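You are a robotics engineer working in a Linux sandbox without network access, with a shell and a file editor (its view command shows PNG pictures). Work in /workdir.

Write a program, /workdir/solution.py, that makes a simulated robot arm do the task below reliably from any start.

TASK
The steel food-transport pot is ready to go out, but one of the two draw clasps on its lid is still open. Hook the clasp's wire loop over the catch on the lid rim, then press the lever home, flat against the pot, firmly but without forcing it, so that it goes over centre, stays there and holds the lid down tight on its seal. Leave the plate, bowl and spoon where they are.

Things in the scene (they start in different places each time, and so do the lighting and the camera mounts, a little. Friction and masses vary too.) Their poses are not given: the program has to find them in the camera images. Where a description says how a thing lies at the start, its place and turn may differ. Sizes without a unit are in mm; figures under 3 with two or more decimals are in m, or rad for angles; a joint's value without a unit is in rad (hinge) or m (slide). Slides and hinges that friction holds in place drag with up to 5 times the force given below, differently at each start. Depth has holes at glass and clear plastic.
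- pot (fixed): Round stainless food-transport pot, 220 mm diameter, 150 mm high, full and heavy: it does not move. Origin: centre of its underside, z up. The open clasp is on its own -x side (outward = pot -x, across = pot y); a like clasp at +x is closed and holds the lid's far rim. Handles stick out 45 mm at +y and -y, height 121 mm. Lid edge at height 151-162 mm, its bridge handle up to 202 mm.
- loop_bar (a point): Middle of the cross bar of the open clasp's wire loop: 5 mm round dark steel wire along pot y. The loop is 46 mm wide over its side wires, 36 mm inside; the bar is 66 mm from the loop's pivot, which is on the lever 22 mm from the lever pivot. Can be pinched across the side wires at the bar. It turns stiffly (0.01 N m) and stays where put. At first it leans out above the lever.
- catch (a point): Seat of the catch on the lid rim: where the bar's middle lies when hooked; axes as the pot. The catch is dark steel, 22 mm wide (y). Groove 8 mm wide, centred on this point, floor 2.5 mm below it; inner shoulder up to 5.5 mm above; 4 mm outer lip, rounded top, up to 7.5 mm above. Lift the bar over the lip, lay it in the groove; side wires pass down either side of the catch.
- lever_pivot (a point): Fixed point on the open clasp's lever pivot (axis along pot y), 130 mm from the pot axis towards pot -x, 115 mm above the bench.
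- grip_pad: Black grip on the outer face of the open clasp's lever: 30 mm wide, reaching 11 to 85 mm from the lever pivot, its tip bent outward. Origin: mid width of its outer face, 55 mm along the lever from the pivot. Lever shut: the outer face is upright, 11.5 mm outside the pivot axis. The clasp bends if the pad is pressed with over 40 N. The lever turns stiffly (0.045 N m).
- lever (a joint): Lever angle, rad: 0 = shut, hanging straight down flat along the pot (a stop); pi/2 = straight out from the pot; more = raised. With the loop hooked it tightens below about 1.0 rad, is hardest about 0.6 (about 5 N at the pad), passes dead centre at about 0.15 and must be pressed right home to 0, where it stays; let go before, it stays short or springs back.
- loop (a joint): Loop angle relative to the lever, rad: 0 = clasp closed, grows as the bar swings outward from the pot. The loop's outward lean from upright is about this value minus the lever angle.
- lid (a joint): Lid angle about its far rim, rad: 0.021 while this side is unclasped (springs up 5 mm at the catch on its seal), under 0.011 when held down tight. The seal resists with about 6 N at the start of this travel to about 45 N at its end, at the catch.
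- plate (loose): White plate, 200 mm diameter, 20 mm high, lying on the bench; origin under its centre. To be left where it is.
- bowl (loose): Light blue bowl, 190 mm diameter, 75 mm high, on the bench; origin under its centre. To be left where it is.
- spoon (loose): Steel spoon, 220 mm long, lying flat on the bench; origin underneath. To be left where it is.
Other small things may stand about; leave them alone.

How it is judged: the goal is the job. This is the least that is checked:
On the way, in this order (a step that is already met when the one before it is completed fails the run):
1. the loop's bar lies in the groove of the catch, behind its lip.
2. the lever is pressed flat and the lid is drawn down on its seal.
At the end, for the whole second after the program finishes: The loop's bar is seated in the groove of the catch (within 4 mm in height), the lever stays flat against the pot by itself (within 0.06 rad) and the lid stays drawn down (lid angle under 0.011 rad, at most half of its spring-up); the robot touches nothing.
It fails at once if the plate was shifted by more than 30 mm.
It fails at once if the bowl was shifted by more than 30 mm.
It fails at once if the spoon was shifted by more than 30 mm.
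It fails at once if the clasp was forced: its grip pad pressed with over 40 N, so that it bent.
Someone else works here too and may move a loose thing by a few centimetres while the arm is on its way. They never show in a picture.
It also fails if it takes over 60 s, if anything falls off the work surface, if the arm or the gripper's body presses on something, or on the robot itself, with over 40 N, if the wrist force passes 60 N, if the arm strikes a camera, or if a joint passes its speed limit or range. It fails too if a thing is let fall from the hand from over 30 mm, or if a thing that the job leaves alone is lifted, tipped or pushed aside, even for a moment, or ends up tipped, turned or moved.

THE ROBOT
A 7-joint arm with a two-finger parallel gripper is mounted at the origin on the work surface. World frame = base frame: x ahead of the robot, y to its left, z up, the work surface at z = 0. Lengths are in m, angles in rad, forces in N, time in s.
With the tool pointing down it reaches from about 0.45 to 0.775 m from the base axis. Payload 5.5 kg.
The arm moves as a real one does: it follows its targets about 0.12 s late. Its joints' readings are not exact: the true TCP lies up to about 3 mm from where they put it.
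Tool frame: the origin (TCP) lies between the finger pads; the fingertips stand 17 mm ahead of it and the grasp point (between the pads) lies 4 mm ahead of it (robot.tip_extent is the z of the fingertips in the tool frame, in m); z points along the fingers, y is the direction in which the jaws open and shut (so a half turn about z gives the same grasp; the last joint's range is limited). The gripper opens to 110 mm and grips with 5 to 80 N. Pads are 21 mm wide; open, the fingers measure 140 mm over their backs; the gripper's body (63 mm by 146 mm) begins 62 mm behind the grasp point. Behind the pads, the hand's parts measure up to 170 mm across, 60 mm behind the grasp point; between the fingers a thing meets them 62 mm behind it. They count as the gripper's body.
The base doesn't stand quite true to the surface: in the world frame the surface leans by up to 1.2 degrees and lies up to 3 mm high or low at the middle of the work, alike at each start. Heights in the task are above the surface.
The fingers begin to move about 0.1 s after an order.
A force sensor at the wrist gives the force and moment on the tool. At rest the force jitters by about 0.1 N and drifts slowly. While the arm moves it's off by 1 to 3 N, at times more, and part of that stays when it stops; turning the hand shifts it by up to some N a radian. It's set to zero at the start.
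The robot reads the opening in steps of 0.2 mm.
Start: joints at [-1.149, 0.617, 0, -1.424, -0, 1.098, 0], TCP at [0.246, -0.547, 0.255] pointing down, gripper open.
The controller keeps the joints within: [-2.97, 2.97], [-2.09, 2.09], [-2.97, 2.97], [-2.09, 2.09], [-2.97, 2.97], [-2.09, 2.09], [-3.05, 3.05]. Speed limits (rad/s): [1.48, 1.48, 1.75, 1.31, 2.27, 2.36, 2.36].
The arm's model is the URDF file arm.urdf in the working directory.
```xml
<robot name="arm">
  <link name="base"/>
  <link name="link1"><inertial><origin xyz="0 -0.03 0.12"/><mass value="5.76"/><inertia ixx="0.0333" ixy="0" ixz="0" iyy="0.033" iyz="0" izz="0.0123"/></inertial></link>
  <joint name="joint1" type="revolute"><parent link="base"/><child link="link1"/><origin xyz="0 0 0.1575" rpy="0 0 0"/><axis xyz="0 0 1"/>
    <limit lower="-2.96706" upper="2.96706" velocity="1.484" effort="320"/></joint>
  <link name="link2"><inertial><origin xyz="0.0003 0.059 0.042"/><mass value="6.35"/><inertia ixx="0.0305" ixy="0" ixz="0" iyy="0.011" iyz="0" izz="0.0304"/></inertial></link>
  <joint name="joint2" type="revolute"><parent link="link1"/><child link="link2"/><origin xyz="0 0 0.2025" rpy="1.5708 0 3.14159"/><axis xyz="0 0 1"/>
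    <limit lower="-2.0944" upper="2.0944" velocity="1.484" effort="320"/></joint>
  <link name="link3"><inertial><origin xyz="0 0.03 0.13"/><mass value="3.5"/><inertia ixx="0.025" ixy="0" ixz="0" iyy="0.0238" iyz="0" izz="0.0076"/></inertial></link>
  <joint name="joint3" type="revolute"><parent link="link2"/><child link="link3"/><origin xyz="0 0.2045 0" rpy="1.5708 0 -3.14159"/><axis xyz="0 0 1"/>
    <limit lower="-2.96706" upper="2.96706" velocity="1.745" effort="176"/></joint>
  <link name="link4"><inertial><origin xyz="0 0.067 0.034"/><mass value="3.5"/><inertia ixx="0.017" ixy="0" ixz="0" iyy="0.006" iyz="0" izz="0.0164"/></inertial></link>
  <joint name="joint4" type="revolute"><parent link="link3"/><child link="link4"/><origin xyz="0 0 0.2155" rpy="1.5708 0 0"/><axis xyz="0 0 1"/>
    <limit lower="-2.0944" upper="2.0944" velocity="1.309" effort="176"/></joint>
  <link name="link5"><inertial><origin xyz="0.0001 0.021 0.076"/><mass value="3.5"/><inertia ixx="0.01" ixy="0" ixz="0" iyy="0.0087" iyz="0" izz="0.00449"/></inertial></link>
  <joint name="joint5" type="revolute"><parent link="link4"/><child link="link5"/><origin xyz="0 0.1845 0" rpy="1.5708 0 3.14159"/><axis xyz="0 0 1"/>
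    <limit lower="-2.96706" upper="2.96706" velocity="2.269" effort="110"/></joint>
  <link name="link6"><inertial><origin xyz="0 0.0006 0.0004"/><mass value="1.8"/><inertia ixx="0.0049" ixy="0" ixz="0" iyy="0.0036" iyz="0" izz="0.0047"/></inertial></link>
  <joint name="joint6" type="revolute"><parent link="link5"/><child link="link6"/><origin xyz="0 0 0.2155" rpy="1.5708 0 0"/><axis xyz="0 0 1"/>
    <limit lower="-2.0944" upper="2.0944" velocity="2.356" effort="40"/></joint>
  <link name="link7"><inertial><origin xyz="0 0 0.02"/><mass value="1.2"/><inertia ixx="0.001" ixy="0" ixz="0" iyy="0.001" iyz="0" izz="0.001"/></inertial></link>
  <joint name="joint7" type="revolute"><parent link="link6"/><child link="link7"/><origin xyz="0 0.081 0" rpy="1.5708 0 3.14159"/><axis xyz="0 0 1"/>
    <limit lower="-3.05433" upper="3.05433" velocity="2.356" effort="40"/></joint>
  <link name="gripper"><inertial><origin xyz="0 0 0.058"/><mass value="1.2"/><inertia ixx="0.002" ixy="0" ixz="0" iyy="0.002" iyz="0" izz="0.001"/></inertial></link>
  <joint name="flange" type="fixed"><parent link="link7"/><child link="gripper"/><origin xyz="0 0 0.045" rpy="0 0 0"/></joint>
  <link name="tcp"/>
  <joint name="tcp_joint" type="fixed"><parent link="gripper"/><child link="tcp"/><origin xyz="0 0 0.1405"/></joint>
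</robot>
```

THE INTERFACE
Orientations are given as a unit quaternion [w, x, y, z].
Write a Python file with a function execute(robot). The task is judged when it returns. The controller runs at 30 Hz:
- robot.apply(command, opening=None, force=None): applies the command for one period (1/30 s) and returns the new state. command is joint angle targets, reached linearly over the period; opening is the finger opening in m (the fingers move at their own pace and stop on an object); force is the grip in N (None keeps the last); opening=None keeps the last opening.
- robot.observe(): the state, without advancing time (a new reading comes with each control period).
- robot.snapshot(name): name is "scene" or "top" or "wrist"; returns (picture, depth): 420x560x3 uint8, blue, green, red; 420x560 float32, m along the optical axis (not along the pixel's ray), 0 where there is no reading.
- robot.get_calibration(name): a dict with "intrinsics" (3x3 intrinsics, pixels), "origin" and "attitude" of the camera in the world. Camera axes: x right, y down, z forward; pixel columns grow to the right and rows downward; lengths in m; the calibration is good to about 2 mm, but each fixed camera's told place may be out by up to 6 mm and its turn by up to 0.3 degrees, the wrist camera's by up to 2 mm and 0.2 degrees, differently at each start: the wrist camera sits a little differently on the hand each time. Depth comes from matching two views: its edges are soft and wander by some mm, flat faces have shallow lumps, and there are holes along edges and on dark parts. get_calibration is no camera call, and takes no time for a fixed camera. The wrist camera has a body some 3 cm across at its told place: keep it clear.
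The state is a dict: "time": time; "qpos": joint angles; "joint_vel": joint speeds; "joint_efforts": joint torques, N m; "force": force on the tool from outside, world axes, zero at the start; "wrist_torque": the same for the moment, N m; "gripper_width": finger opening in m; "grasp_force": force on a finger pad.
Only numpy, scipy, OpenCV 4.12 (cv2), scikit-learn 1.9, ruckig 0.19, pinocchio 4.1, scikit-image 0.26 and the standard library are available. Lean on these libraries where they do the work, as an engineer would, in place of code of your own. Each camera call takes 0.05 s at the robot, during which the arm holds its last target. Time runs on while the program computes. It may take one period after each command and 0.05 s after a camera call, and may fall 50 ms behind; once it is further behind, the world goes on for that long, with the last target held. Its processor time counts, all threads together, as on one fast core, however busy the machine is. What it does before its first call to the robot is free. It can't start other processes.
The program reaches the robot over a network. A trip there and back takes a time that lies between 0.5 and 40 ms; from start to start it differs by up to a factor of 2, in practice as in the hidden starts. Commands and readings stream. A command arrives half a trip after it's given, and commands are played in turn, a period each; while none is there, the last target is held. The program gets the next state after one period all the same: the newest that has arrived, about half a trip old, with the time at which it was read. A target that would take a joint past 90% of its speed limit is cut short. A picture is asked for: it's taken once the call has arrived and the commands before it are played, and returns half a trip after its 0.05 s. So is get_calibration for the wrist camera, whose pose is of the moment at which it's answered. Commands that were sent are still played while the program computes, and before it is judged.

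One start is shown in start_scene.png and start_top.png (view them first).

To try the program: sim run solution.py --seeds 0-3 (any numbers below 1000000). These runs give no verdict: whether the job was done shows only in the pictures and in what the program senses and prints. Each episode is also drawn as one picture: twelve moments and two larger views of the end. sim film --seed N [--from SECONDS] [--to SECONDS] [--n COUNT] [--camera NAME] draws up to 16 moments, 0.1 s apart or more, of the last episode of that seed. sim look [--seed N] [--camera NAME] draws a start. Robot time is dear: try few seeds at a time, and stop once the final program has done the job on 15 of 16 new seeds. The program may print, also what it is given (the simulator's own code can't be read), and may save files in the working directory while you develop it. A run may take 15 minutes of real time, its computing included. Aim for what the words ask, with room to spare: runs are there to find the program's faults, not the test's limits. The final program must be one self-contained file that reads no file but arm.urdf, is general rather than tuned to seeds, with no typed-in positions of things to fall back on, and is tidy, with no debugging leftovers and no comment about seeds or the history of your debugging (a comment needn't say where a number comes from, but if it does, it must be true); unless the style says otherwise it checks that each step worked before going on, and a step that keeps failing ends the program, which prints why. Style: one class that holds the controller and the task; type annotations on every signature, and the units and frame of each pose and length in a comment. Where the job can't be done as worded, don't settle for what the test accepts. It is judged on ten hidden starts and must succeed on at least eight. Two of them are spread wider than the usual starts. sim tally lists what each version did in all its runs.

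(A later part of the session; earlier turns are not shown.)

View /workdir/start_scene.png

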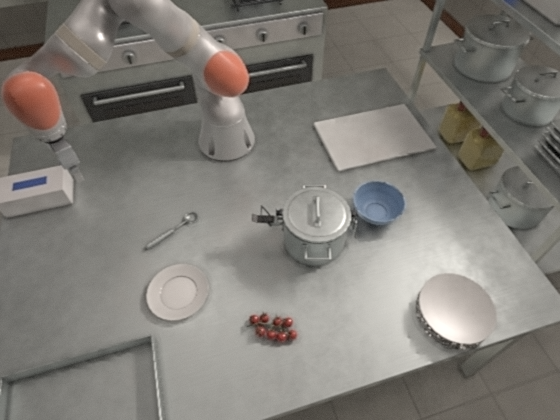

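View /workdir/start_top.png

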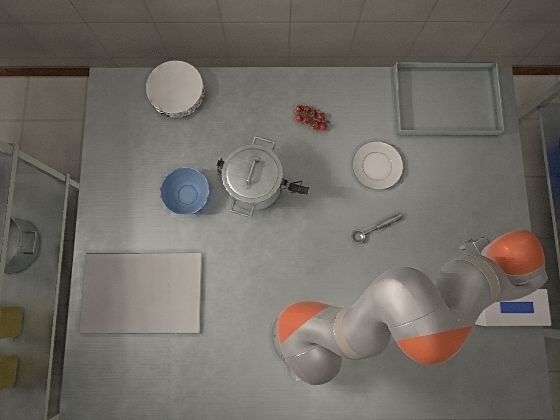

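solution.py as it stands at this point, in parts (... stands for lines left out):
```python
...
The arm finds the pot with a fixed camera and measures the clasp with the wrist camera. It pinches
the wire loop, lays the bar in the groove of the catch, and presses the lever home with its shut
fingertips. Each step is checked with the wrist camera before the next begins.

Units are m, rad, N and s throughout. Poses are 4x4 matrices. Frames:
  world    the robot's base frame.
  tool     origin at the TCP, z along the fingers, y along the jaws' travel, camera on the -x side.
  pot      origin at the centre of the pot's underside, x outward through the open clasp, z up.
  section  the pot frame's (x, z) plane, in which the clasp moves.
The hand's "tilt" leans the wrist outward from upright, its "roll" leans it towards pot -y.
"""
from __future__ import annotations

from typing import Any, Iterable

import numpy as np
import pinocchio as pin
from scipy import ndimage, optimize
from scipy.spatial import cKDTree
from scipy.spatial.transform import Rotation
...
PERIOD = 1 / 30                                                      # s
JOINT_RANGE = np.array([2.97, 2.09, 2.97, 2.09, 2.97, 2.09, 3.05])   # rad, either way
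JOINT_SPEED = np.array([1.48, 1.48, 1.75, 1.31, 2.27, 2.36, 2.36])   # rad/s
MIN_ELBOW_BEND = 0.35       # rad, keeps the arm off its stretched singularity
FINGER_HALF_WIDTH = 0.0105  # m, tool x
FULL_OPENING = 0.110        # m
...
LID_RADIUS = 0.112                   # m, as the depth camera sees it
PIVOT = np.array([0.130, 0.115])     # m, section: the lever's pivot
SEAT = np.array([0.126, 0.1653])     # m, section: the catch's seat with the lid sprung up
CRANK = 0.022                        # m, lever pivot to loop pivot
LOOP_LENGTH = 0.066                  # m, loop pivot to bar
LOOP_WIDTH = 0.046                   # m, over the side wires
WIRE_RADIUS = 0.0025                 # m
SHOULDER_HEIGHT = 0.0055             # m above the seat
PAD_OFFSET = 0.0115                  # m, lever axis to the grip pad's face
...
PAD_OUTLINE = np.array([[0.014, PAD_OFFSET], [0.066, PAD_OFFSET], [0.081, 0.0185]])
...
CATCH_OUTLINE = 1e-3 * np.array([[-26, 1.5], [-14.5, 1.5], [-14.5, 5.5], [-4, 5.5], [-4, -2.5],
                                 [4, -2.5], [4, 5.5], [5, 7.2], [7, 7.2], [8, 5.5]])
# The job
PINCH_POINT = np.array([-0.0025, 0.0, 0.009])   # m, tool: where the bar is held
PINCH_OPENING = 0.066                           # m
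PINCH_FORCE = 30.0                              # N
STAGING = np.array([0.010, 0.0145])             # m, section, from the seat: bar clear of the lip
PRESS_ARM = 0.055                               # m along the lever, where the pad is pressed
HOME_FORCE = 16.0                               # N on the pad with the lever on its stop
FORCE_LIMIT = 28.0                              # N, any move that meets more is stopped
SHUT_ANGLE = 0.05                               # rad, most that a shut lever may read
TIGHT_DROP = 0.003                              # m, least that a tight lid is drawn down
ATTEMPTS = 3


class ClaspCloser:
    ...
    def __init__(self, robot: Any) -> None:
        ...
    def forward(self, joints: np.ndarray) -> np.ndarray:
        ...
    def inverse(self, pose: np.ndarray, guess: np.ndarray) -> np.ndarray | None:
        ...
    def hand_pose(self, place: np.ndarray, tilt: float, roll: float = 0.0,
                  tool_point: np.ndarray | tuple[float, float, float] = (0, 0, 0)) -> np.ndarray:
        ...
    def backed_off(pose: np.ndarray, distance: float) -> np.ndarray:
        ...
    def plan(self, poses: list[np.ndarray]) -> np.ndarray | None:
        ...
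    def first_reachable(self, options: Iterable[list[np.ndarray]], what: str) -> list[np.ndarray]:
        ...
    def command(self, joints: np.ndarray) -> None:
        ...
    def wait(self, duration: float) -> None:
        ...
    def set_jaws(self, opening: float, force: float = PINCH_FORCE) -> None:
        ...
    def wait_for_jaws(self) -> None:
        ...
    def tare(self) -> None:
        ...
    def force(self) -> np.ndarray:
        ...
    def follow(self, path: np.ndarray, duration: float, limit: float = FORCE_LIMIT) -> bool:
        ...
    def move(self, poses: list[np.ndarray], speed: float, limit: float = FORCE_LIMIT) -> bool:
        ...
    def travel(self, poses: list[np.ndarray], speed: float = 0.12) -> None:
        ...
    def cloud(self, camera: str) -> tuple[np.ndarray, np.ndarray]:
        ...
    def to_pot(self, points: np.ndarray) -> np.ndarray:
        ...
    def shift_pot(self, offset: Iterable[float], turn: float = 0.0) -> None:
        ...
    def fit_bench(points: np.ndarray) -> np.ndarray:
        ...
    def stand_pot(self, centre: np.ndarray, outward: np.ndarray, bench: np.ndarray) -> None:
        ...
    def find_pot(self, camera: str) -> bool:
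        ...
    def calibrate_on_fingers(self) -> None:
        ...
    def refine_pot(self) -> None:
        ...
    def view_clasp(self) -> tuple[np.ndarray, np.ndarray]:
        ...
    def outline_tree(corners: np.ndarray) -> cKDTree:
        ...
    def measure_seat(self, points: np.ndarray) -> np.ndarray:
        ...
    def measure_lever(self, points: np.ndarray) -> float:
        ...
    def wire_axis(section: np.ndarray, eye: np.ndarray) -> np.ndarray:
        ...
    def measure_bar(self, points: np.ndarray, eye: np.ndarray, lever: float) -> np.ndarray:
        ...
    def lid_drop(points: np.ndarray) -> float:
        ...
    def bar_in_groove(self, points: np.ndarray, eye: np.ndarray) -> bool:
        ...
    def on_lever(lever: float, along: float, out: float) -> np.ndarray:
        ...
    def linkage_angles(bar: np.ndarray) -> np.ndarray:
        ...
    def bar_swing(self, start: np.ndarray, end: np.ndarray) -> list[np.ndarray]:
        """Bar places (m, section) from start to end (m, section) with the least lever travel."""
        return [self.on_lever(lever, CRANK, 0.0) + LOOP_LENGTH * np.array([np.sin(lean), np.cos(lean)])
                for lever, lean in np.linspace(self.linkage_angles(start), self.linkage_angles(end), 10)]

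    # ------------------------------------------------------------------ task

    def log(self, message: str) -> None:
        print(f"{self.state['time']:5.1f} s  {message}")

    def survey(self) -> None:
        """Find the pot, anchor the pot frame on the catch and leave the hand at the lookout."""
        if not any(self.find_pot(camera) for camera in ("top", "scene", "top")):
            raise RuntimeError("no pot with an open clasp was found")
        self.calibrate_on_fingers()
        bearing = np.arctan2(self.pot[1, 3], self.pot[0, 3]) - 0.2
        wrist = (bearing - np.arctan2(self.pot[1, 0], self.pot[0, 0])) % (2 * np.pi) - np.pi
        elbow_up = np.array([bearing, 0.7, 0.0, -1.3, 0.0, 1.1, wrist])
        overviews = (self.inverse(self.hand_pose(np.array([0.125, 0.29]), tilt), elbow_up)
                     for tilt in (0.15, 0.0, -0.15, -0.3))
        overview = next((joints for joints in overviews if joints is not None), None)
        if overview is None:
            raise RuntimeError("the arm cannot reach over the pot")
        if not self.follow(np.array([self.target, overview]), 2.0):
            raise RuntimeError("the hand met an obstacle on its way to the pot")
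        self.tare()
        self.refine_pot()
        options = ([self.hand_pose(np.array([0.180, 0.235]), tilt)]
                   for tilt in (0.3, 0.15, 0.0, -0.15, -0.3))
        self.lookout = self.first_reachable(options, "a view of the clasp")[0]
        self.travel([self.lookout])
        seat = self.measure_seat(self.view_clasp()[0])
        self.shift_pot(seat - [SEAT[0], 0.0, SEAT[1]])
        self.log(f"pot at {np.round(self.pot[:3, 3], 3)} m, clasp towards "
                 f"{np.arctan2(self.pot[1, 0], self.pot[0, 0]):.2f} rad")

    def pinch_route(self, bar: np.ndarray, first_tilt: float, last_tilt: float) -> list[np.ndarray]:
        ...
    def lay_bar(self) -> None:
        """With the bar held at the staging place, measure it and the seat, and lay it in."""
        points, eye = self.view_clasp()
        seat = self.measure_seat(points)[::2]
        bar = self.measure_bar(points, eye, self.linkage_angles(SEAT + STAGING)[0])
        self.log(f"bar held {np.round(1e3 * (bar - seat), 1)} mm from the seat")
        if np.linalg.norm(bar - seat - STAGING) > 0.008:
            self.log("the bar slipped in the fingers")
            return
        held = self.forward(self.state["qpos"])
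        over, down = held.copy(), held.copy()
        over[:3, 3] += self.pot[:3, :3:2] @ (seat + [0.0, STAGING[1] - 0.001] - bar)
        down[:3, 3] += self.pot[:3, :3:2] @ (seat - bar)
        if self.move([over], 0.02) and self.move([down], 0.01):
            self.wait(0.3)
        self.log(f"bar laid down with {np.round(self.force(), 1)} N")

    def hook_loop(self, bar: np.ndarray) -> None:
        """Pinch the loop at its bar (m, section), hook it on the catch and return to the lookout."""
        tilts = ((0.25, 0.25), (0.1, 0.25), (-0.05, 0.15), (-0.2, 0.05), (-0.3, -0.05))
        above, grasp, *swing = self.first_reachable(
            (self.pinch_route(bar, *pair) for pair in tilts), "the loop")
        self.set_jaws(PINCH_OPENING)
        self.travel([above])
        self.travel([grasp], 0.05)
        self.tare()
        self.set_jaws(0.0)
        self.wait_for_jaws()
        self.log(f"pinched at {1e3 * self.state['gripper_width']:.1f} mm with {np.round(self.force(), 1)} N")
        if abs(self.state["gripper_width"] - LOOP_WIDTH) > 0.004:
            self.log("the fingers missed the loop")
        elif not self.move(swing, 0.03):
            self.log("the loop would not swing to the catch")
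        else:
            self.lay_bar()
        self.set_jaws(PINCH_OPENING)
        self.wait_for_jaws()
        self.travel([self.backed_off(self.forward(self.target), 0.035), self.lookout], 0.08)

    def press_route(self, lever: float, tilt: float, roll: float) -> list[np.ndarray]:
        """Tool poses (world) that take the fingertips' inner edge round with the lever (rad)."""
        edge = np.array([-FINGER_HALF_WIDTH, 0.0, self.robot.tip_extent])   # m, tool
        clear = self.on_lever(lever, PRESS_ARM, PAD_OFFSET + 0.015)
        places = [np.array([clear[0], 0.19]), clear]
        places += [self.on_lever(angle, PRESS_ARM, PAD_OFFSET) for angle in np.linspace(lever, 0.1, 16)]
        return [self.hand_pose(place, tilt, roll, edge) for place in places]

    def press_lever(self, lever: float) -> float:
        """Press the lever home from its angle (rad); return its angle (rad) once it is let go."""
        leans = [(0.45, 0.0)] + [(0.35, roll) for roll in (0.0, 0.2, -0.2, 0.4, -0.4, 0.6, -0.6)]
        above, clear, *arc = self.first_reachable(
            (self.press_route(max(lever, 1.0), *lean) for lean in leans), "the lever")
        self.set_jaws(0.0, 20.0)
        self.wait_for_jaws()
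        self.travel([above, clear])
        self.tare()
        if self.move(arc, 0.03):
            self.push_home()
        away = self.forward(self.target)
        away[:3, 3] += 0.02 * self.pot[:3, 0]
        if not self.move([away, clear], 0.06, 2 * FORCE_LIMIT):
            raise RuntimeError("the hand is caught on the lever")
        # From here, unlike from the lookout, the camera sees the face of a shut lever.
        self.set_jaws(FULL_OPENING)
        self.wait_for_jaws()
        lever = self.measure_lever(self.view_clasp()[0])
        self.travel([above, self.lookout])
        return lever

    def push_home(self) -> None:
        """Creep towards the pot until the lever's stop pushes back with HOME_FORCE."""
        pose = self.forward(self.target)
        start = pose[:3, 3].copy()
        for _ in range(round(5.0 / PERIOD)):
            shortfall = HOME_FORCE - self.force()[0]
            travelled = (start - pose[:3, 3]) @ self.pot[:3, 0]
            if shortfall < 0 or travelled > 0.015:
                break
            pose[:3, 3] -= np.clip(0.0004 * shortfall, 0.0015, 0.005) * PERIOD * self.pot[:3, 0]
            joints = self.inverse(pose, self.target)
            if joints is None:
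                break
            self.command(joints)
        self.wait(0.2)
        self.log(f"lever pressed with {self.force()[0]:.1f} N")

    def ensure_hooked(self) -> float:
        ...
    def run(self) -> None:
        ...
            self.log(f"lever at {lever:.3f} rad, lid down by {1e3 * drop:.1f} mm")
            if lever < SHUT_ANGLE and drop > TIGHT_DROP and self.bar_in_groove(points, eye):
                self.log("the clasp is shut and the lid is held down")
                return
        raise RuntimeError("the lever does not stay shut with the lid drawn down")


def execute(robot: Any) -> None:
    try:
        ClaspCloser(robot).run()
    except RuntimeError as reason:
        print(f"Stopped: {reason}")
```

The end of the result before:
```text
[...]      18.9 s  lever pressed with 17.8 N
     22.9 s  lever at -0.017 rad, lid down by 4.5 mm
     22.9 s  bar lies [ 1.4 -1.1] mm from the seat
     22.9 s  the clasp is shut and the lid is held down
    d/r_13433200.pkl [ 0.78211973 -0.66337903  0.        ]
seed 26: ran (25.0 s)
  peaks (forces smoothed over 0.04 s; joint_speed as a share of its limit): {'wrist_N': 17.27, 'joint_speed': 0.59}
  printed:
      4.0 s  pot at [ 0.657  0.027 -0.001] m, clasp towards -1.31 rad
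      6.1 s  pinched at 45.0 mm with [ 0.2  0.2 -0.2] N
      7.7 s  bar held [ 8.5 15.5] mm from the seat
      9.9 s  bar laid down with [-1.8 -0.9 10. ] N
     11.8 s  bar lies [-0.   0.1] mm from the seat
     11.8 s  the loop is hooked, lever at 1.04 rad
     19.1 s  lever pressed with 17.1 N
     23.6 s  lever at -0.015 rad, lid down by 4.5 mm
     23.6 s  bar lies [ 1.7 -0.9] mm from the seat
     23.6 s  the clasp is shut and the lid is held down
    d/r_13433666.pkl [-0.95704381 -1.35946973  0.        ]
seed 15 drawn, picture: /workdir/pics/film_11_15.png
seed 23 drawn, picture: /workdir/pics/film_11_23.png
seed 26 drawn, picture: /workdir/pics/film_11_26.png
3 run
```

```bash
cd /workdir; python - <<'E'
s=open('dbg.py').read()
def R(s,a,b): assert a in s,a; return s.replace(a,b)
f=R(s,"for tilt in (0.3, 0.15, 0.0, -0.15, -0.3))","for tilt in (-0.15,))")
f=R(f,"for tilt in (0.15, 0.0, -0.15, -0.3))","for tilt in (-0.15,))")
f=R(f,"((0.25, 0.25), (0.1, 0.25), (-0.05, 0.15), (-0.2, 0.05), (-0.3, -0.05))","((-0.3,-0.05),)")
f=R(f,"[(0.45, 0.0)] + [(0.35, roll) for roll in (0.0, 0.2, -0.2, 0.4, -0.4, 0.6, -0.6)]","[(0.35,0.6)]")
open('fb.py','w').write(f)
f=R(s,"        held = self.forward(self.state[\"qpos\"])","        if not hasattr(self,'k'): self.k=1; seat=seat+[0.0125,0.003]\n        held = self.forward(self.state[\"qpos\"])")
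f=R(f,"        if self.move(arc, 0.03):","        if not hasattr(self,'k2'): self.k2=1; self.move(arc[:-1],0.03)\n        elif self.move(arc, 0.03):")
open('rt.py','w').write(f)
E
sim run fb.py --seeds 26,30; sim run rt.py --seeds 16
```

```text
seed 26: ran (25.8 s)
  peaks (forces smoothed over 0.04 s; joint_speed as a share of its limit): {'wrist_N': 16.92, 'joint_speed': 0.59}
  printed:
      3.8 s  pot at [ 0.656  0.027 -0.001] m, clasp towards -1.31 rad
      6.0 s  pinched at 45.2 mm with [ 0.5  2.2 -0.2] N
      7.5 s  bar held [ 8. 16.] mm from the seat
      9.7 s  bar laid down with [-1.9  0.1  9.9] N
     11.7 s  bar lies [-0.2  0.4] mm from the seat
     11.7 s  the loop is hooked, lever at 1.03 rad
     19.6 s  lever pressed with 16.8 N
     24.4 s  lever at -0.018 rad, lid down by 4.6 mm
     24.4 s  bar lies [ 1.5 -0.8] mm from the seat
     24.4 s  the clasp is shut and the lid is held down
    d/r_13462770.pkl [-0.95704381 -1.35946973  0.        ]
seed 30: ran (27.57 s, 0.05 s of it while the program computed)
  peaks (forces smoothed over 0.04 s; joint_speed as a share of its limit): {'wrist_N': 18.41, 'joint_speed': 0.59}
  printed:
      3.9 s  pot at [ 0.633  0.117 -0.001] m, clasp towards -1.41 rad
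      6.1 s  pinched at 45.2 mm with [ 0.3  1.9 -0.1] N
      7.8 s  bar held [ 7.3 16.3] mm from the seat
     10.0 s  bar laid down with [-2.4 -0.4 10.2] N
     12.0 s  bar lies [-0.5  0.5] mm from the seat
     12.0 s  the loop is hooked, lever at 1.05 rad
     20.6 s  lever pressed with 17.2 N
     26.2 s  lever at -0.021 rad, lid down by 4.5 mm
     26.2 s  bar lies [ 1.1 -0.9] mm from the seat
     26.2 s  the clasp is shut and the lid is held down
    d/r_13463518.pkl [-0.32653743 -0.65957513  0.        ]
seed 26 drawn, picture: /workdir/pics/film_13_26.png
seed 30 drawn, picture: /workdir/pics/film_13_30.png
2 run
seed 16: ran (38.68 s)
  peaks (forces smoothed over 0.04 s; joint_speed as a share of its limit): {'wrist_N': 17.84, 'joint_speed': 0.59}
  printed:
      3.6 s  pot at [ 0.533  0.045 -0.   ] m, clasp towards -1.61 rad
      5.8 s  pinched at 45.0 mm with [ 0.2  4.2 -0.1] N
      7.2 s  bar held [ 9.5 15.2] mm from the seat
      9.3 s  bar laid down with [-0.5  0.9  7.4] N
     12.8 s  pinched at 45.0 mm with [-0.2  5.7  0.1] N
     13.7 s  bar held [ 9.7 14.5] mm from the seat
     15.9 s  bar laid down with [-1.5  2.8  8.2] N
     17.8 s  bar lies [0.3 0.2] mm from the seat
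     17.8 s  the loop is hooked, lever at 1.05 rad
     26.0 s  lever at 0.214 rad, lid down by 4.6 mm
     26.4 s  bar lies [ 2.5 -0.8] mm from the seat
     26.4 s  the loop is hooked, lever at 0.22 rad
     33.4 s  lever pressed with 17.3 N
     37.3 s  lever at -0.016 rad, lid down by 4.5 mm
     37.3 s  bar lies [ 2.  -1.2] mm from the seat
     37.3 s  the clasp is shut and the lid is held down
    d/r_13484893.pkl [ 0.23857995 -1.005853    0.        ]
seed 16 drawn, picture: /workdir/pics/film_14_16.png
1 run
```

```bash
cd /workdir; python - <<'E'
s=open('solution.py').read()
def R(a,b):
    global s
    assert a in s,a; s=s.replace(a,b)
R('''    def log(self, message: str) -> None:
''','''    def log(self, message: str) -> None:
        """Print a message with the robot's time (s)."""
''')
R('''def execute(robot: Any) -> None:
''','''def execute(robot: Any) -> None:
    """Close the clasp, or print why the job was given up."""
''')
R('''The hand's "tilt" leans the wrist outward from upright, its "roll" leans it towards pot -y.''','''The hand's "tilt" leans the wrist outward from upright, its "roll" leans it towards pot -y.
Bare figures that select camera points are m, in the frame of the points they are compared with.''')
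R("  pot      origin at the centre of the pot's underside, x outward through the open clasp, z up.","  pot      origin at the centre of the pot's underside, x outward through the open clasp, z up\n           (a half turn from the task description's pot axes).")
R('''        overviews = (self''','''        # The TCP's viewing places are in m, section; the first tilt (rad) within reach is used.
        overviews = (self''')
R("(-0.2, 0.05), (-0.3, -0.05))\n","(-0.2, 0.05), (-0.3, -0.05))   # rad\n")
R("        leans = [(0.45","        # (tilt, roll) in rad: the tilt keeps the hand's body off the pot, the roll gains reach.\n        leans = [(0.45")
R("        places = [np.array([clear[0], 0.19]), clear]\n","        places = [np.array([clear[0], 0.19]), clear]   # m, section\n")
R("""        held = self.forward(self.state["qpos"])
""","""        held = self.forward(self.state["qpos"])   # tool pose in the world, like over and down
""")
R("""        away = self.forward(self.target)
""","""        away = self.forward(self.target)   # tool pose in the world
""")
R("""        pose = self.forward(self.target)
""","""        pose = self.forward(self.target)   # tool pose in the world
""")
R("""            pose[:3, 3] -= np.clip(0.0004 * shortfall, 0.0015, 0.005) * PERIOD * self.pot[:3, 0]
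""","""            speed = np.clip(0.0004 * shortfall, 0.0015, 0.005)   # m/s
            pose[:3, 3] -= speed * PERIOD * self.pot[:3, 0]
""")
R("""        edge = np.array([-FINGER""","""        edge = np.array([-FINGER""")
R("FORCE_LIMIT = 28.0                              # N, any move that meets more is stopped","FORCE_LIMIT = 28.0                              # N, default force at which a move is stopped")
open('solution.py','w').write(s)
E
sed -n '/-- task/,$p' solution.py; sim run solution.py --seeds 100-103
```

```text
    # ------------------------------------------------------------------ task

    def log(self, message: str) -> None:
        """Print a message with the robot's time (s)."""
        print(f"{self.state['time']:5.1f} s  {message}")

    def survey(self) -> None:
        """Find the pot, anchor the pot frame on the catch and leave the hand at the lookout."""
        if not any(self.find_pot(camera) for camera in ("top", "scene", "top")):
            raise RuntimeError("no pot with an open clasp was found")
        self.calibrate_on_fingers()
        bearing = np.arctan2(self.pot[1, 3], self.pot[0, 3]) - 0.2
        wrist = (bearing - np.arctan2(self.pot[1, 0], self.pot[0, 0])) % (2 * np.pi) - np.pi
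        elbow_up = np.array([bearing, 0.7, 0.0, -1.3, 0.0, 1.1, wrist])
        # The TCP's viewing places are in m, section; the first tilt (rad) within reach is used.
        overviews = (self.inverse(self.hand_pose(np.array([0.125, 0.29]), tilt), elbow_up)
                     for tilt in (0.15, 0.0, -0.15, -0.3))
        overview = next((joints for joints in overviews if joints is not None), None)
        if overview is None:
            raise RuntimeError("the arm cannot reach over the pot")
        if not self.follow(np.array([self.target, overview]), 2.0):
            raise RuntimeError("the hand met an obstacle on its way to the pot")
        self.tare()
        self.refine_pot()
        options = ([self.hand_pose(np.array([0.180, 0.235]), tilt)]
                   for tilt in (0.3, 0.15, 0.0, -0.15, -0.3))
        self.lookout = self.first_reachable(options, "a view of the clasp")[0]
        self.travel([self.lookout])
        seat = self.measure_seat(self.view_clasp()[0])
        self.shift_pot(seat - [SEAT[0], 0.0, SEAT[1]])
        self.log(f"pot at {np.round(self.pot[:3, 3], 3)} m, clasp towards "
                 f"{np.arctan2(self.pot[1, 0], self.pot[0, 0]):.2f} rad")

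    def pinch_route(self, bar: np.ndarray, first_tilt: float, last_tilt: float) -> list[np.ndarray]:
        """Tool poses (world): over the bar (m, section), on it, and on to the staging place."""
        places = [bar]
        if bar[0] < SEAT[0] + 0.015:   # by the catch: straight up first
            places.append(np.array([bar[0], SEAT[1] + STAGING[1]]))
        places += self.bar_swing(places[-1], SEAT + STAGING)[1:]
        poses = [self.hand_pose(place, tilt, tool_point=PINCH_POINT)
                 for place, tilt in zip(places, np.linspace(first_tilt, last_tilt, len(places)))]
        return [self.backed_off(poses[0], 0.025), *poses]

    def lay_bar(self) -> None:
        """With the bar held at the staging place, measure it and the seat, and lay it in."""
        points, eye = self.view_clasp()
        seat = self.measure_seat(points)[::2]
        bar = self.measure_bar(points, eye, self.linkage_angles(SEAT + STAGING)[0])
        self.log(f"bar held {np.round(1e3 * (bar - seat), 1)} mm from the seat")
        if np.linalg.norm(bar - seat - STAGING) > 0.008:
            self.log("the bar slipped in the fingers")
            return
        held = self.forward(self.state["qpos"])   # tool pose in the world, like over and down
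        over, down = held.copy(), held.copy()
        over[:3, 3] += self.pot[:3, :3:2] @ (seat + [0.0, STAGING[1] - 0.001] - bar)
        down[:3, 3] += self.pot[:3, :3:2] @ (seat - bar)
        if self.move([over], 0.02) and self.move([down], 0.01):
            self.wait(0.3)
        self.log(f"bar laid down with {np.round(self.force(), 1)} N")

    def hook_loop(self, bar: np.ndarray) -> None:
        """Pinch the loop at its bar (m, section), hook it on the catch and return to the lookout."""
        tilts = ((0.25, 0.25), (0.1, 0.25), (-0.05, 0.15), (-0.2, 0.05), (-0.3, -0.05))   # rad
        above, grasp, *swing = self.first_reachable(
            (self.pinch_route(bar, *pair) for pair in tilts), "the loop")
        self.set_jaws(PINCH_OPENING)
        self.travel([above])
        self.travel([grasp], 0.05)
        self.tare()
        self.set_jaws(0.0)
        self.wait_for_jaws()
        self.log(f"pinched at {1e3 * self.state['gripper_width']:.1f} mm with {np.round(self.force(), 1)} N")
        if abs(self.state["gripper_width"] - LOOP_WIDTH) > 0.004:
            self.log("the fingers missed the loop")
        elif not self.move(swing, 0.03):
            self.log("the loop would not swing to the catch")
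        else:
            self.lay_bar()
        self.set_jaws(PINCH_OPENING)
        self.wait_for_jaws()
        self.travel([self.backed_off(self.forward(self.target), 0.035), self.lookout], 0.08)

    def press_route(self, lever: float, tilt: float, roll: float) -> list[np.ndarray]:
        """Tool poses (world) that take the fingertips' inner edge round with the lever (rad)."""
        edge = np.array([-FINGER_HALF_WIDTH, 0.0, self.robot.tip_extent])   # m, tool
        clear = self.on_lever(lever, PRESS_ARM, PAD_OFFSET + 0.015)
        places = [np.array([clear[0], 0.19]), clear]   # m, section
        places += [self.on_lever(angle, PRESS_ARM, PAD_OFFSET) for angle in np.linspace(lever, 0.1, 16)]
        return [self.hand_pose(place, tilt, roll, edge) for place in places]

    def press_lever(self, lever: float) -> float:
        """Press the lever home from its angle (rad); return its angle (rad) once it is let go."""
        # (tilt, roll) in rad: the tilt keeps the hand's body off the pot, the roll gains reach.
        leans = [(0.45, 0.0)] + [(0.35, roll) for roll in (0.0, 0.2, -0.2, 0.4, -0.4, 0.6, -0.6)]
        above, clear, *arc = self.first_reachable(
            (self.press_route(max(lever, 1.0), *lean) for lean in leans), "the lever")
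        self.set_jaws(0.0, 20.0)
        self.wait_for_jaws()
        self.travel([above, clear])
        self.tare()
        if self.move(arc, 0.03):
            self.push_home()
        away = self.forward(self.target)   # tool pose in the world
        away[:3, 3] += 0.02 * self.pot[:3, 0]
        if not self.move([away, clear], 0.06, 2 * FORCE_LIMIT):
            raise RuntimeError("the hand is caught on the lever")
        # From here, unlike from the lookout, the camera sees the face of a shut lever.
        self.set_jaws(FULL_OPENING)
        self.wait_for_jaws()
        lever = self.measure_lever(self.view_clasp()[0])
        self.travel([above, self.lookout])
        return lever

    def push_home(self) -> None:
        """Creep towards the pot until the lever's stop pushes back with HOME_FORCE."""
        pose = self.forward(self.target)   # tool pose in the world
        start = pose[:3, 3].copy()
        for _ in range(round(5.0 / PERIOD)):
            shortfall = HOME_FORCE - self.force()[0]
            travelled = (start - pose[:3, 3]) @ self.pot[:3, 0]
            if shortfall < 0 or travelled > 0.015:
                break
            speed = np.clip(0.0004 * shortfall, 0.0015, 0.005)   # m/s
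            pose[:3, 3] -= speed * PERIOD * self.pot[:3, 0]
            joints = self.inverse(pose, self.target)
            if joints is None:
                break
            self.command(joints)
        self.wait(0.2)
        self.log(f"lever pressed with {self.force()[0]:.1f} N")

    def ensure_hooked(self) -> float:
        """Hook the loop until the bar is seen in the groove; return the lever angle (rad)."""
        for attempt in range(ATTEMPTS + 1):
            points, eye = self.view_clasp()
            lever = self.measure_lever(points)
            if self.bar_in_groove(points, eye):
                self.log(f"the loop is hooked, lever at {lever:.2f} rad")
                return lever
            if attempt < ATTEMPTS:
                self.hook_loop(self.measure_bar(points, eye, lever))
        raise RuntimeError("the loop could not be hooked on the catch")

    def run(self) -> None:
        """Hook the loop and press the lever until the clasp is seen to be shut."""
        self.survey()
        for _ in range(ATTEMPTS):
            lever = self.press_lever(self.ensure_hooked())
            points, eye = self.view_clasp()
            drop = self.lid_drop(points)
            self.log(f"lever at {lever:.3f} rad, lid down by {1e3 * drop:.1f} mm")
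            if lever < SHUT_ANGLE and drop > TIGHT_DROP and self.bar_in_groove(points, eye):
                self.log("the clasp is shut and the lid is held down")
                return
        raise RuntimeError("the lever does not stay shut with the lid drawn down")


def execute(robot: Any) -> None:
    """Close the clasp, or print why the job was given up."""
    try:
        ClaspCloser(robot).run()
    except RuntimeError as reason:
        print(f"Stopped: {reason}")
seed 100: ran (23.38 s, 0.05 s of it while the program computed)
  peaks (forces smoothed over 0.04 s; joint_speed as a share of its limit): {'wrist_N': 19.77, 'joint_speed': 0.51}
  printed:
      3.6 s  pot at [0.561 0.126 0.   ] m, clasp towards -1.87 rad
      5.8 s  pinched at 45.0 mm with [ 1.  -2.7  2.4] N
      7.3 s  bar held [ 8.9 15. ] mm from the seat
      9.5 s  bar laid down with [-1.  -3.  11.7] N
     11.4 s  bar lies [ 0.4 -0.1] mm from the seat
     11.4 s  the loop is hooked, lever at 1.04 rad
     18.0 s  lever pressed with 18.4 N
     22.0 s  lever at -0.020 rad, lid down by 4.5 mm
     22.0 s  bar lies [ 2.1 -0.8] mm from the seat
     22.0 s  the clasp is shut and the lid is held down
seed 101: ran (24.88 s, 0.05 s of it while the program computed)
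  peaks (forces smoothed over 0.04 s; joint_speed as a share of its limit): {'wrist_N': 17.65, 'joint_speed': 0.59}
  printed:
      3.8 s  pot at [0.533 0.205 0.003] m, clasp towards -1.40 rad
      6.1 s  pinched at 45.0 mm with [ 1.  -3.5  2. ] N
      8.4 s  bar held [ 8.4 14.4] mm from the seat
     10.6 s  bar laid down with [-2.3 -1.2 11.9] N
     12.5 s  bar lies [0.5 0.4] mm from the seat
     12.5 s  the loop is hooked, lever at 1.08 rad
     19.5 s  lever pressed with 17.4 N
     23.4 s  lever at -0.010 rad, lid down by 4.6 mm
     23.4 s  bar lies [ 2.2 -0.9] mm from the seat
     23.4 s  the clasp is shut and the lid is held down
seed 102: ran (23.57 s, 0.06 s of it while the program computed)
  peaks (forces smoothed over 0.04 s; joint_speed as a share of its limit): {'wrist_N': 19.64, 'joint_speed': 0.55}
  printed:
      3.7 s  pot at [ 0.513  0.161 -0.   ] m, clasp towards -1.65 rad
      5.9 s  pinched at 45.0 mm with [ 0.7 -1.8  1.3] N
      7.6 s  bar held [ 8.6 15. ] mm from the seat
      9.8 s  bar laid down with [ 0.1 -0.8  6.3] N
     11.6 s  bar lies [ 0.6 -0.1] mm from the seat
     11.6 s  the loop is hooked, lever at 1.04 rad
     18.3 s  lever pressed with 17.6 N
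     22.2 s  lever at -0.020 rad, lid down by 4.4 mm
     22.2 s  bar lies [ 2.3 -0.9] mm from the seat
     22.2 s  the clasp is shut and the lid is held down
seed 103: ran (23.88 s, 0.05 s of it while the program computed)
  peaks (forces smoothed over 0.04 s; joint_speed as a share of its limit): {'wrist_N': 17.33, 'joint_speed': 0.59}
  printed:
      4.2 s  pot at [ 0.5    0.037 -0.002] m, clasp towards -1.18 rad
      6.4 s  pinched at 45.0 mm with [-0.   0.3 -0.1] N
      7.7 s  bar held [ 8.6 15. ] mm from the seat
      9.9 s  bar laid down with [-1.7 -0.2  8.6] N
     11.8 s  bar lies [ 0.4 -0.1] mm from the seat
     11.8 s  the loop is hooked, lever at 1.03 rad
     18.5 s  lever pressed with 17.3 N
     22.5 s  lever at -0.009 rad, lid down by 4.5 mm
     22.5 s  bar lies [ 2.6 -0.7] mm from the seat
     22.5 s  the clasp is shut and the lid is held down
seed 100 drawn, picture: /workdir/pics/film_18_100.png
seed 101 drawn, picture: /workdir/pics/film_18_101.png
seed 102 drawn, picture: /workdir/pics/film_18_102.png
seed 103 drawn, picture: /workdir/pics/film_18_103.png
4 run
```

```bash
cd /workdir; sim run solution.py --seeds 104-109 | grep -v -e 'is hooked' -e printed -e drawn
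```

```text
seed 104: ran (24.51 s, 0.06 s of it while the program computed)
  peaks (forces smoothed over 0.04 s; joint_speed as a share of its limit): {'wrist_N': 18.84, 'joint_speed': 0.59}
      4.0 s  pot at [0.476 0.277 0.003] m, clasp towards -1.80 rad
      6.2 s  pinched at 45.0 mm with [ 0.3 -1.8  1.3] N
      8.3 s  bar held [ 8.4 14.6] mm from the seat
     10.5 s  bar laid down with [-3.4 -2.1 13.9] N
     12.4 s  bar lies [-0.5  0.5] mm from the seat
     19.2 s  lever pressed with 18.6 N
     23.1 s  lever at -0.023 rad, lid down by 4.5 mm
     23.1 s  bar lies [ 1.6 -1. ] mm from the seat
     23.1 s  the clasp is shut and the lid is held down
seed 105: ran (24.22 s, 0.05 s of it while the program computed)
  peaks (forces smoothed over 0.04 s; joint_speed as a share of its limit): {'wrist_N': 17.79, 'joint_speed': 0.59}
      3.7 s  pot at [0.526 0.132 0.002] m, clasp towards -1.48 rad
      5.9 s  pinched at 45.0 mm with [-0.2  0.9 -0.4] N
      7.6 s  bar held [ 9.7 14.5] mm from the seat
      9.9 s  bar laid down with [-3.   0.6 12.3] N
     11.8 s  bar lies [-0.5  0.2] mm from the seat
     18.9 s  lever pressed with 17.6 N
     22.8 s  lever at -0.007 rad, lid down by 4.5 mm
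     22.8 s  bar lies [ 2.  -0.9] mm from the seat
     22.8 s  the clasp is shut and the lid is held down
seed 106: ran (23.74 s)
  peaks (forces smoothed over 0.04 s; joint_speed as a share of its limit): {'wrist_N': 17.92, 'joint_speed': 0.59}
      3.9 s  pot at [ 0.497 -0.034 -0.002] m, clasp towards -1.52 rad
      6.1 s  pinched at 45.0 mm with [-0.1  3.   0.1] N
      7.4 s  bar held [ 9.  15.1] mm from the seat
      9.6 s  bar laid down with [-0.6  1.3  7.2] N
     11.5 s  bar lies [ 0.1 -0.1] mm from the seat
     18.4 s  lever pressed with 17.6 N
     22.3 s  lever at -0.017 rad, lid down by 4.7 mm
     22.3 s  bar lies [ 2.2 -0.8] mm from the seat
     22.3 s  the clasp is shut and the lid is held down
seed 107: ran (23.72 s, 0.05 s of it while the program computed)
  peaks (forces smoothed over 0.04 s; joint_speed as a share of its limit): {'wrist_N': 17.42, 'joint_speed': 0.59}
      3.7 s  pot at [0.616 0.231 0.002] m, clasp towards -1.28 rad
      5.9 s  pinched at 45.0 mm with [ 0.1 -0.8  0.5] N
      7.5 s  bar held [ 9.2 15.3] mm from the seat
      9.7 s  bar laid down with [0.1 0.1 5.1] N
     11.6 s  bar lies [ 0.1 -0. ] mm from the seat
     18.4 s  lever pressed with 16.9 N
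     22.3 s  lever at -0.012 rad, lid down by 4.6 mm
     22.3 s  bar lies [ 1.8 -1. ] mm from the seat
     22.3 s  the clasp is shut and the lid is held down
seed 108: ran (23.99 s)
  peaks (forces smoothed over 0.04 s; joint_speed as a share of its limit): {'wrist_N': 18.99, 'joint_speed': 0.59}
      3.8 s  pot at [0.535 0.233 0.001] m, clasp towards -1.61 rad
      6.0 s  pinched at 45.0 mm with [-0.1  2.2 -0.2] N
      7.8 s  bar held [ 9.  14.3] mm from the seat
     10.0 s  bar laid down with [-2.6 -0.2 12.5] N
     11.8 s  bar lies [-0.3  0.5] mm from the seat
     18.6 s  lever pressed with 18.1 N
     22.6 s  lever at -0.023 rad, lid down by 4.6 mm
     22.6 s  bar lies [ 1.8 -0.8] mm from the seat
     22.6 s  the clasp is shut and the lid is held down
seed 109: ran (23.57 s)
  peaks (forces smoothed over 0.04 s; joint_speed as a share of its limit): {'wrist_N': 20.23, 'joint_speed': 0.59}
      3.7 s  pot at [0.5   0.277 0.003] m, clasp towards -1.63 rad
      5.9 s  pinched at 45.0 mm with [ 0.2 -0.7  0.4] N
      7.5 s  bar held [ 8.7 15. ] mm from the seat
      9.7 s  bar laid down with [-1.8 -1.5  8.6] N
     11.5 s  bar lies [-0.   0.1] mm from the seat
     18.3 s  lever pressed with 18.3 N
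     22.2 s  lever at -0.018 rad, lid down by 4.4 mm
     22.2 s  bar lies [ 1.7 -0.8] mm from the seat
     22.2 s  the clasp is shut and the lid is held down
6 run
```

```bash
cd /workdir; sed '/^for x in/,$d' reach.py > mc.py; cat >> mc.py <<'E'
from multiprocessing import Pool
rng=np.random.default_rng(0)
for name,lo,hi in (('usual',(.47,-.05,-118),(.66,.28,-62)),('wide',(.44,-.1,-127),(.69,.33,-53))):
    S=[(x,y,np.radians(p)) for x,y,p in rng.uniform(lo,hi,(400,3))]
    with Pool(4) as P: R=P.starmap(trial,S)
    bad=[(round(s[0],2),round(s[1],2),round(np.degrees(s[2])),r) for s,r in zip(S,R) if '!' in r or 'z' in r]
    print(name,len(bad),'of',len(S));[print('  ',*b) for b in sorted(bad)]
E
OMP_NUM_THREADS=1 python mc.py
```

```text
usual 0 of 400
wide 12 of 400
   0.44 0.08 -110 4! loop
   0.44 0.12 -99 00! path
   0.44 0.32 -126 34!lever
   0.45 -0.0 -121 3! loop
   0.45 0.12 -112 4! loop
   0.45 0.18 -126 4! loop
   0.45 0.2 -119 4! loop
   0.46 0.03 -112 00! path
   0.46 0.14 -126 !clasp
   0.46 0.15 -127 4! loop
   0.66 -0.06 -55 22!lever
   0.67 -0.1 -54 33!lever
```

```bash
cd /workdir; sim run solution.py --seeds 110-115 | grep -v -e 'is hooked' -e printed -e drawn; sim tally; python -c "
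import cv2,glob,numpy as np
im=[cv2.imread(sorted(glob.glob(f'pics/film_*_{s}.png'))[-1])[790:970,180:420] for s in range(100,116)]
im=[cv2.resize(i,None,fx=1.6,fy=1.6) for i in im]
cv2.imwrite('m.png',np.vstack([np.hstack(im[i:i+4]) for i in range(0,16,4)]))"
```

View /workdir/m.png

```text
seed 110: ran (24.56 s, 0.05 s of it while the program computed)
  peaks (forces smoothed over 0.04 s; joint_speed as a share of its limit): {'wrist_N': 17.43, 'joint_speed': 0.58}
      3.7 s  pot at [0.668 0.114 0.003] m, clasp towards -1.48 rad
      6.0 s  pinched at 45.0 mm with [ 0.1  1.6 -0.2] N
      8.3 s  bar held [ 9.  14.7] mm from the seat
     10.5 s  bar laid down with [-1.5  0.8  8.7] N
     12.4 s  bar lies [-0.1  0.4] mm from the seat
     19.2 s  lever pressed with 17.2 N
     23.1 s  lever at -0.005 rad, lid down by 4.4 mm
     23.1 s  bar lies [ 2.1 -1. ] mm from the seat
     23.1 s  the clasp is shut and the lid is held down
seed 111: ran (23.44 s, 0.05 s of it while the program computed)
  peaks (forces smoothed over 0.04 s; joint_speed as a share of its limit): {'wrist_N': 18.1, 'joint_speed': 0.59}
      3.7 s  pot at [0.503 0.201 0.002] m, clasp towards -1.35 rad
      5.8 s  pinched at 45.0 mm with [ 0.   1.7 -0.3] N
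      7.2 s  bar held [ 9.2 15.1] mm from the seat
      9.4 s  bar laid down with [-0.7  0.2  9.2] N
     11.3 s  bar lies [-0.2  0.2] mm from the seat
     18.1 s  lever pressed with 17.2 N
     22.0 s  lever at -0.013 rad, lid down by 4.6 mm
     22.0 s  bar lies [ 1.9 -0.7] mm from the seat
     22.0 s  the clasp is shut and the lid is held down
seed 112: ran (24.28 s, 0.05 s of it while the program computed)
  peaks (forces smoothed over 0.04 s; joint_speed as a share of its limit): {'wrist_N': 21.31, 'joint_speed': 0.58}
      3.8 s  pot at [0.508 0.177 0.001] m, clasp towards -1.89 rad
      6.0 s  pinched at 45.0 mm with [ 2.7 -4.6  3.5] N
      8.3 s  bar held [ 8.1 14.2] mm from the seat
     10.5 s  bar laid down with [-1.4 -1.1  7.5] N
     12.3 s  bar lies [0.6 0.4] mm from the seat
     18.9 s  lever pressed with 19.0 N
     22.9 s  lever at -0.017 rad, lid down by 4.5 mm
     22.9 s  bar lies [ 2.3 -0.9] mm from the seat
     22.9 s  the clasp is shut and the lid is held down
seed 113: ran (24.97 s)
  peaks (forces smoothed over 0.04 s; joint_speed as a share of its limit): {'wrist_N': 17.53, 'joint_speed': 0.59}
      4.1 s  pot at [ 0.436  0.    -0.002] m, clasp towards -1.39 rad
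      6.3 s  pinched at 45.0 mm with [-0.1 -0.2 -0. ] N
      8.5 s  bar held [ 8.8 14.9] mm from the seat
     10.7 s  bar laid down with [-3.5  0.2 13.6] N
     12.6 s  bar lies [0.2 0.3] mm from the seat
     19.6 s  lever pressed with 17.2 N
     23.6 s  lever at -0.008 rad, lid down by 4.6 mm
     23.6 s  bar lies [ 2.3 -0.9] mm from the seat
     23.6 s  the clasp is shut and the lid is held down
seed 114: ran (24.39 s)
  peaks (forces smoothed over 0.04 s; joint_speed as a share of its limit): {'wrist_N': 17.87, 'joint_speed': 0.59}
      4.1 s  pot at [ 0.485  0.03  -0.002] m, clasp towards -1.31 rad
      6.3 s  pinched at 45.0 mm with [-0.1  0.8 -0.2] N
      8.1 s  bar held [ 8.8 15.5] mm from the seat
     10.4 s  bar laid down with [-1.2  0.8  8.1] N
     12.2 s  bar lies [-0. -0.] mm from the seat
     19.0 s  lever pressed with 17.7 N
     23.0 s  lever at -0.018 rad, lid down by 4.4 mm
     23.0 s  bar lies [ 1.7 -1.1] mm from the seat
     23.0 s  the clasp is shut and the lid is held down
seed 115: ran (24.04 s)
  peaks (forces smoothed over 0.04 s; joint_speed as a share of its limit): {'wrist_N': 17.57, 'joint_speed': 0.59}
      3.9 s  pot at [ 0.514  0.245 -0.001] m, clasp towards -1.21 rad
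      6.1 s  pinched at 45.2 mm with [-0.1  0.8 -0.2] N
      8.2 s  bar held [ 7.5 14.3] mm from the seat
     10.3 s  bar laid down with [-3.5 -0.5 13.2] N
     12.2 s  bar lies [-0.6  0.4] mm from the seat
     18.7 s  lever pressed with 17.5 N
     22.6 s  lever at -0.020 rad, lid down by 4.4 mm
     22.6 s  bar lies [ 1.9 -0.8] mm from the seat
     22.6 s  the clasp is shut and the lid is held down
6 run
version 1, p0.py: 2 runs, on seeds 1-2; peak wrist force 0 N, highest fall 0 mm, largest shift of a thing to be left alone 0 mm
version 2, p1.py: 1 runs, on seeds 1; peak wrist force 4 N, highest fall 0 mm, largest shift of a thing to be left alone 0 mm
version 3, p2.py: 4 runs, on seeds 15-16,26,30; peak wrist force 3 N, highest fall 0 mm, largest shift of a thing to be left alone 0 mm
version 4, dbg.py: 1 runs, on seeds 1; peak wrist force 17 N, highest fall 0 mm, largest shift of a thing to be left alone 0 mm
version 5, dbg.py: 3 runs, on seeds 15,23,26; peak wrist force 21 N, highest fall 0 mm, largest shift of a thing to be left alone 0 mm
version 6, fb.py: 2 runs, on seeds 26,30; peak wrist force 18 N, highest fall 0 mm, largest shift of a thing to be left alone 0 mm
version 7, rt.py: 1 runs, on seeds 16; peak wrist force 18 N, highest fall 0 mm, largest shift of a thing to be left alone 0 mm
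version 8, solution.py as it stands: 16 runs, on seeds 100-115; peak wrist force 21 N, highest fall 0 mm, largest shift of a thing to be left alone 0 mm
```

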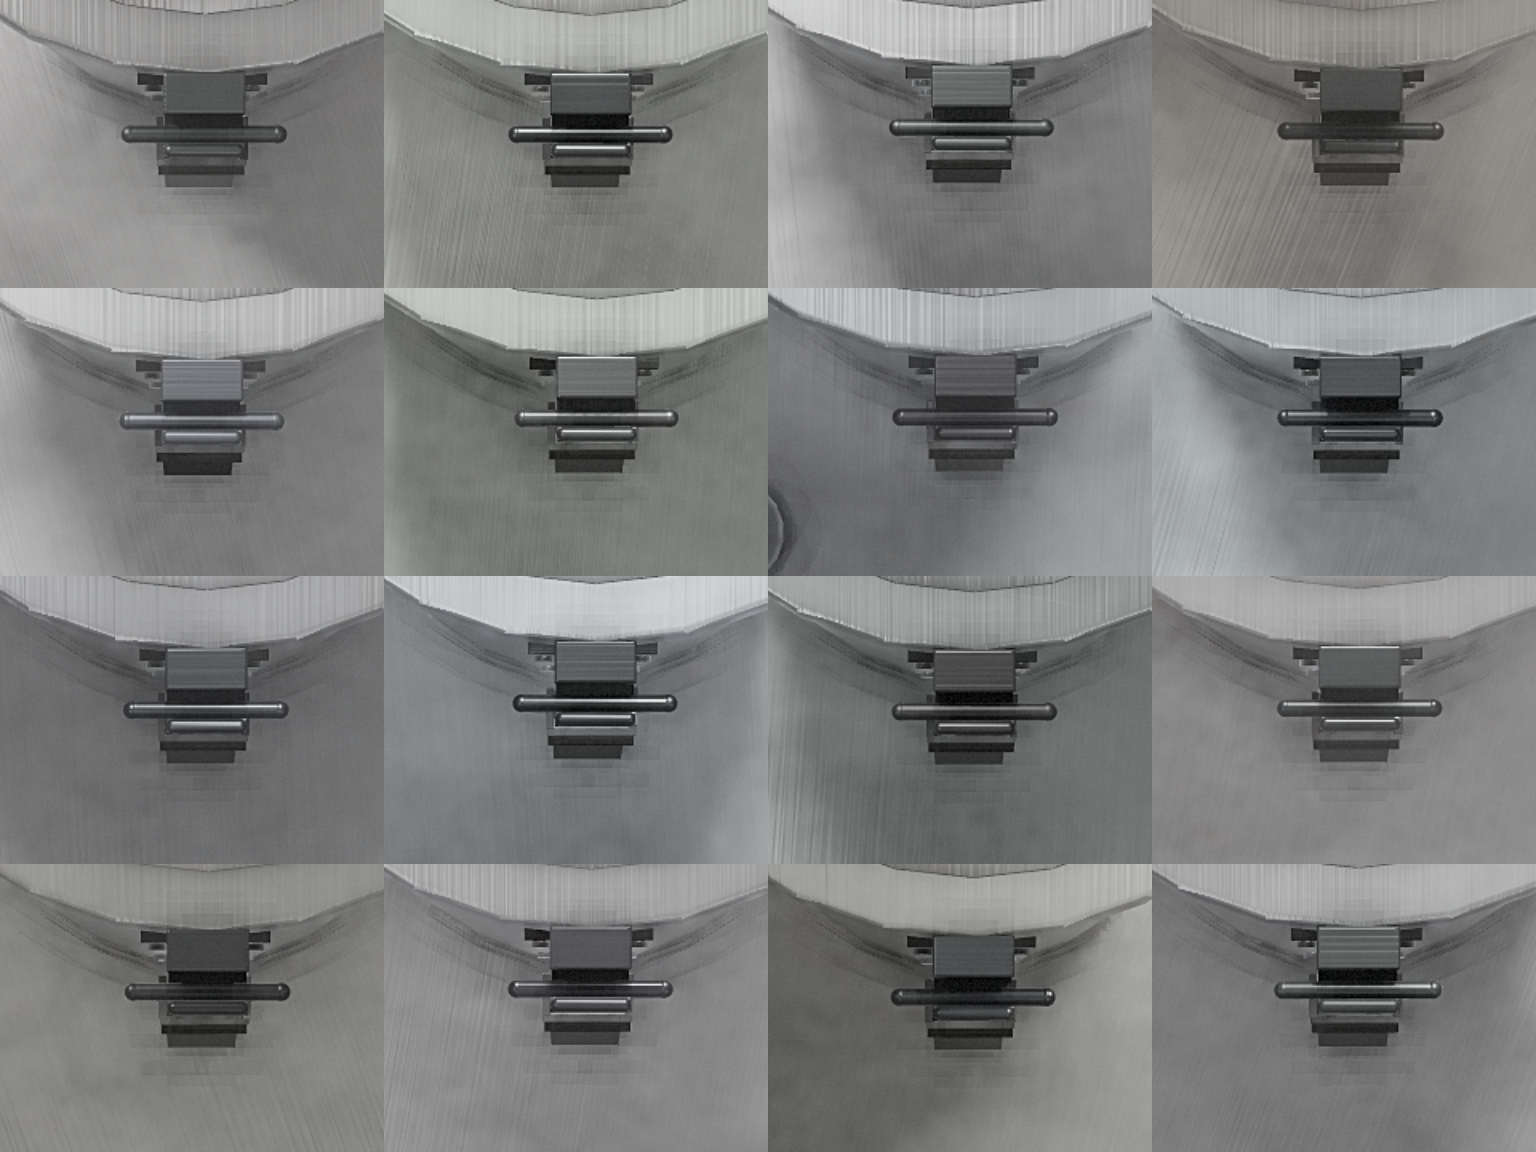

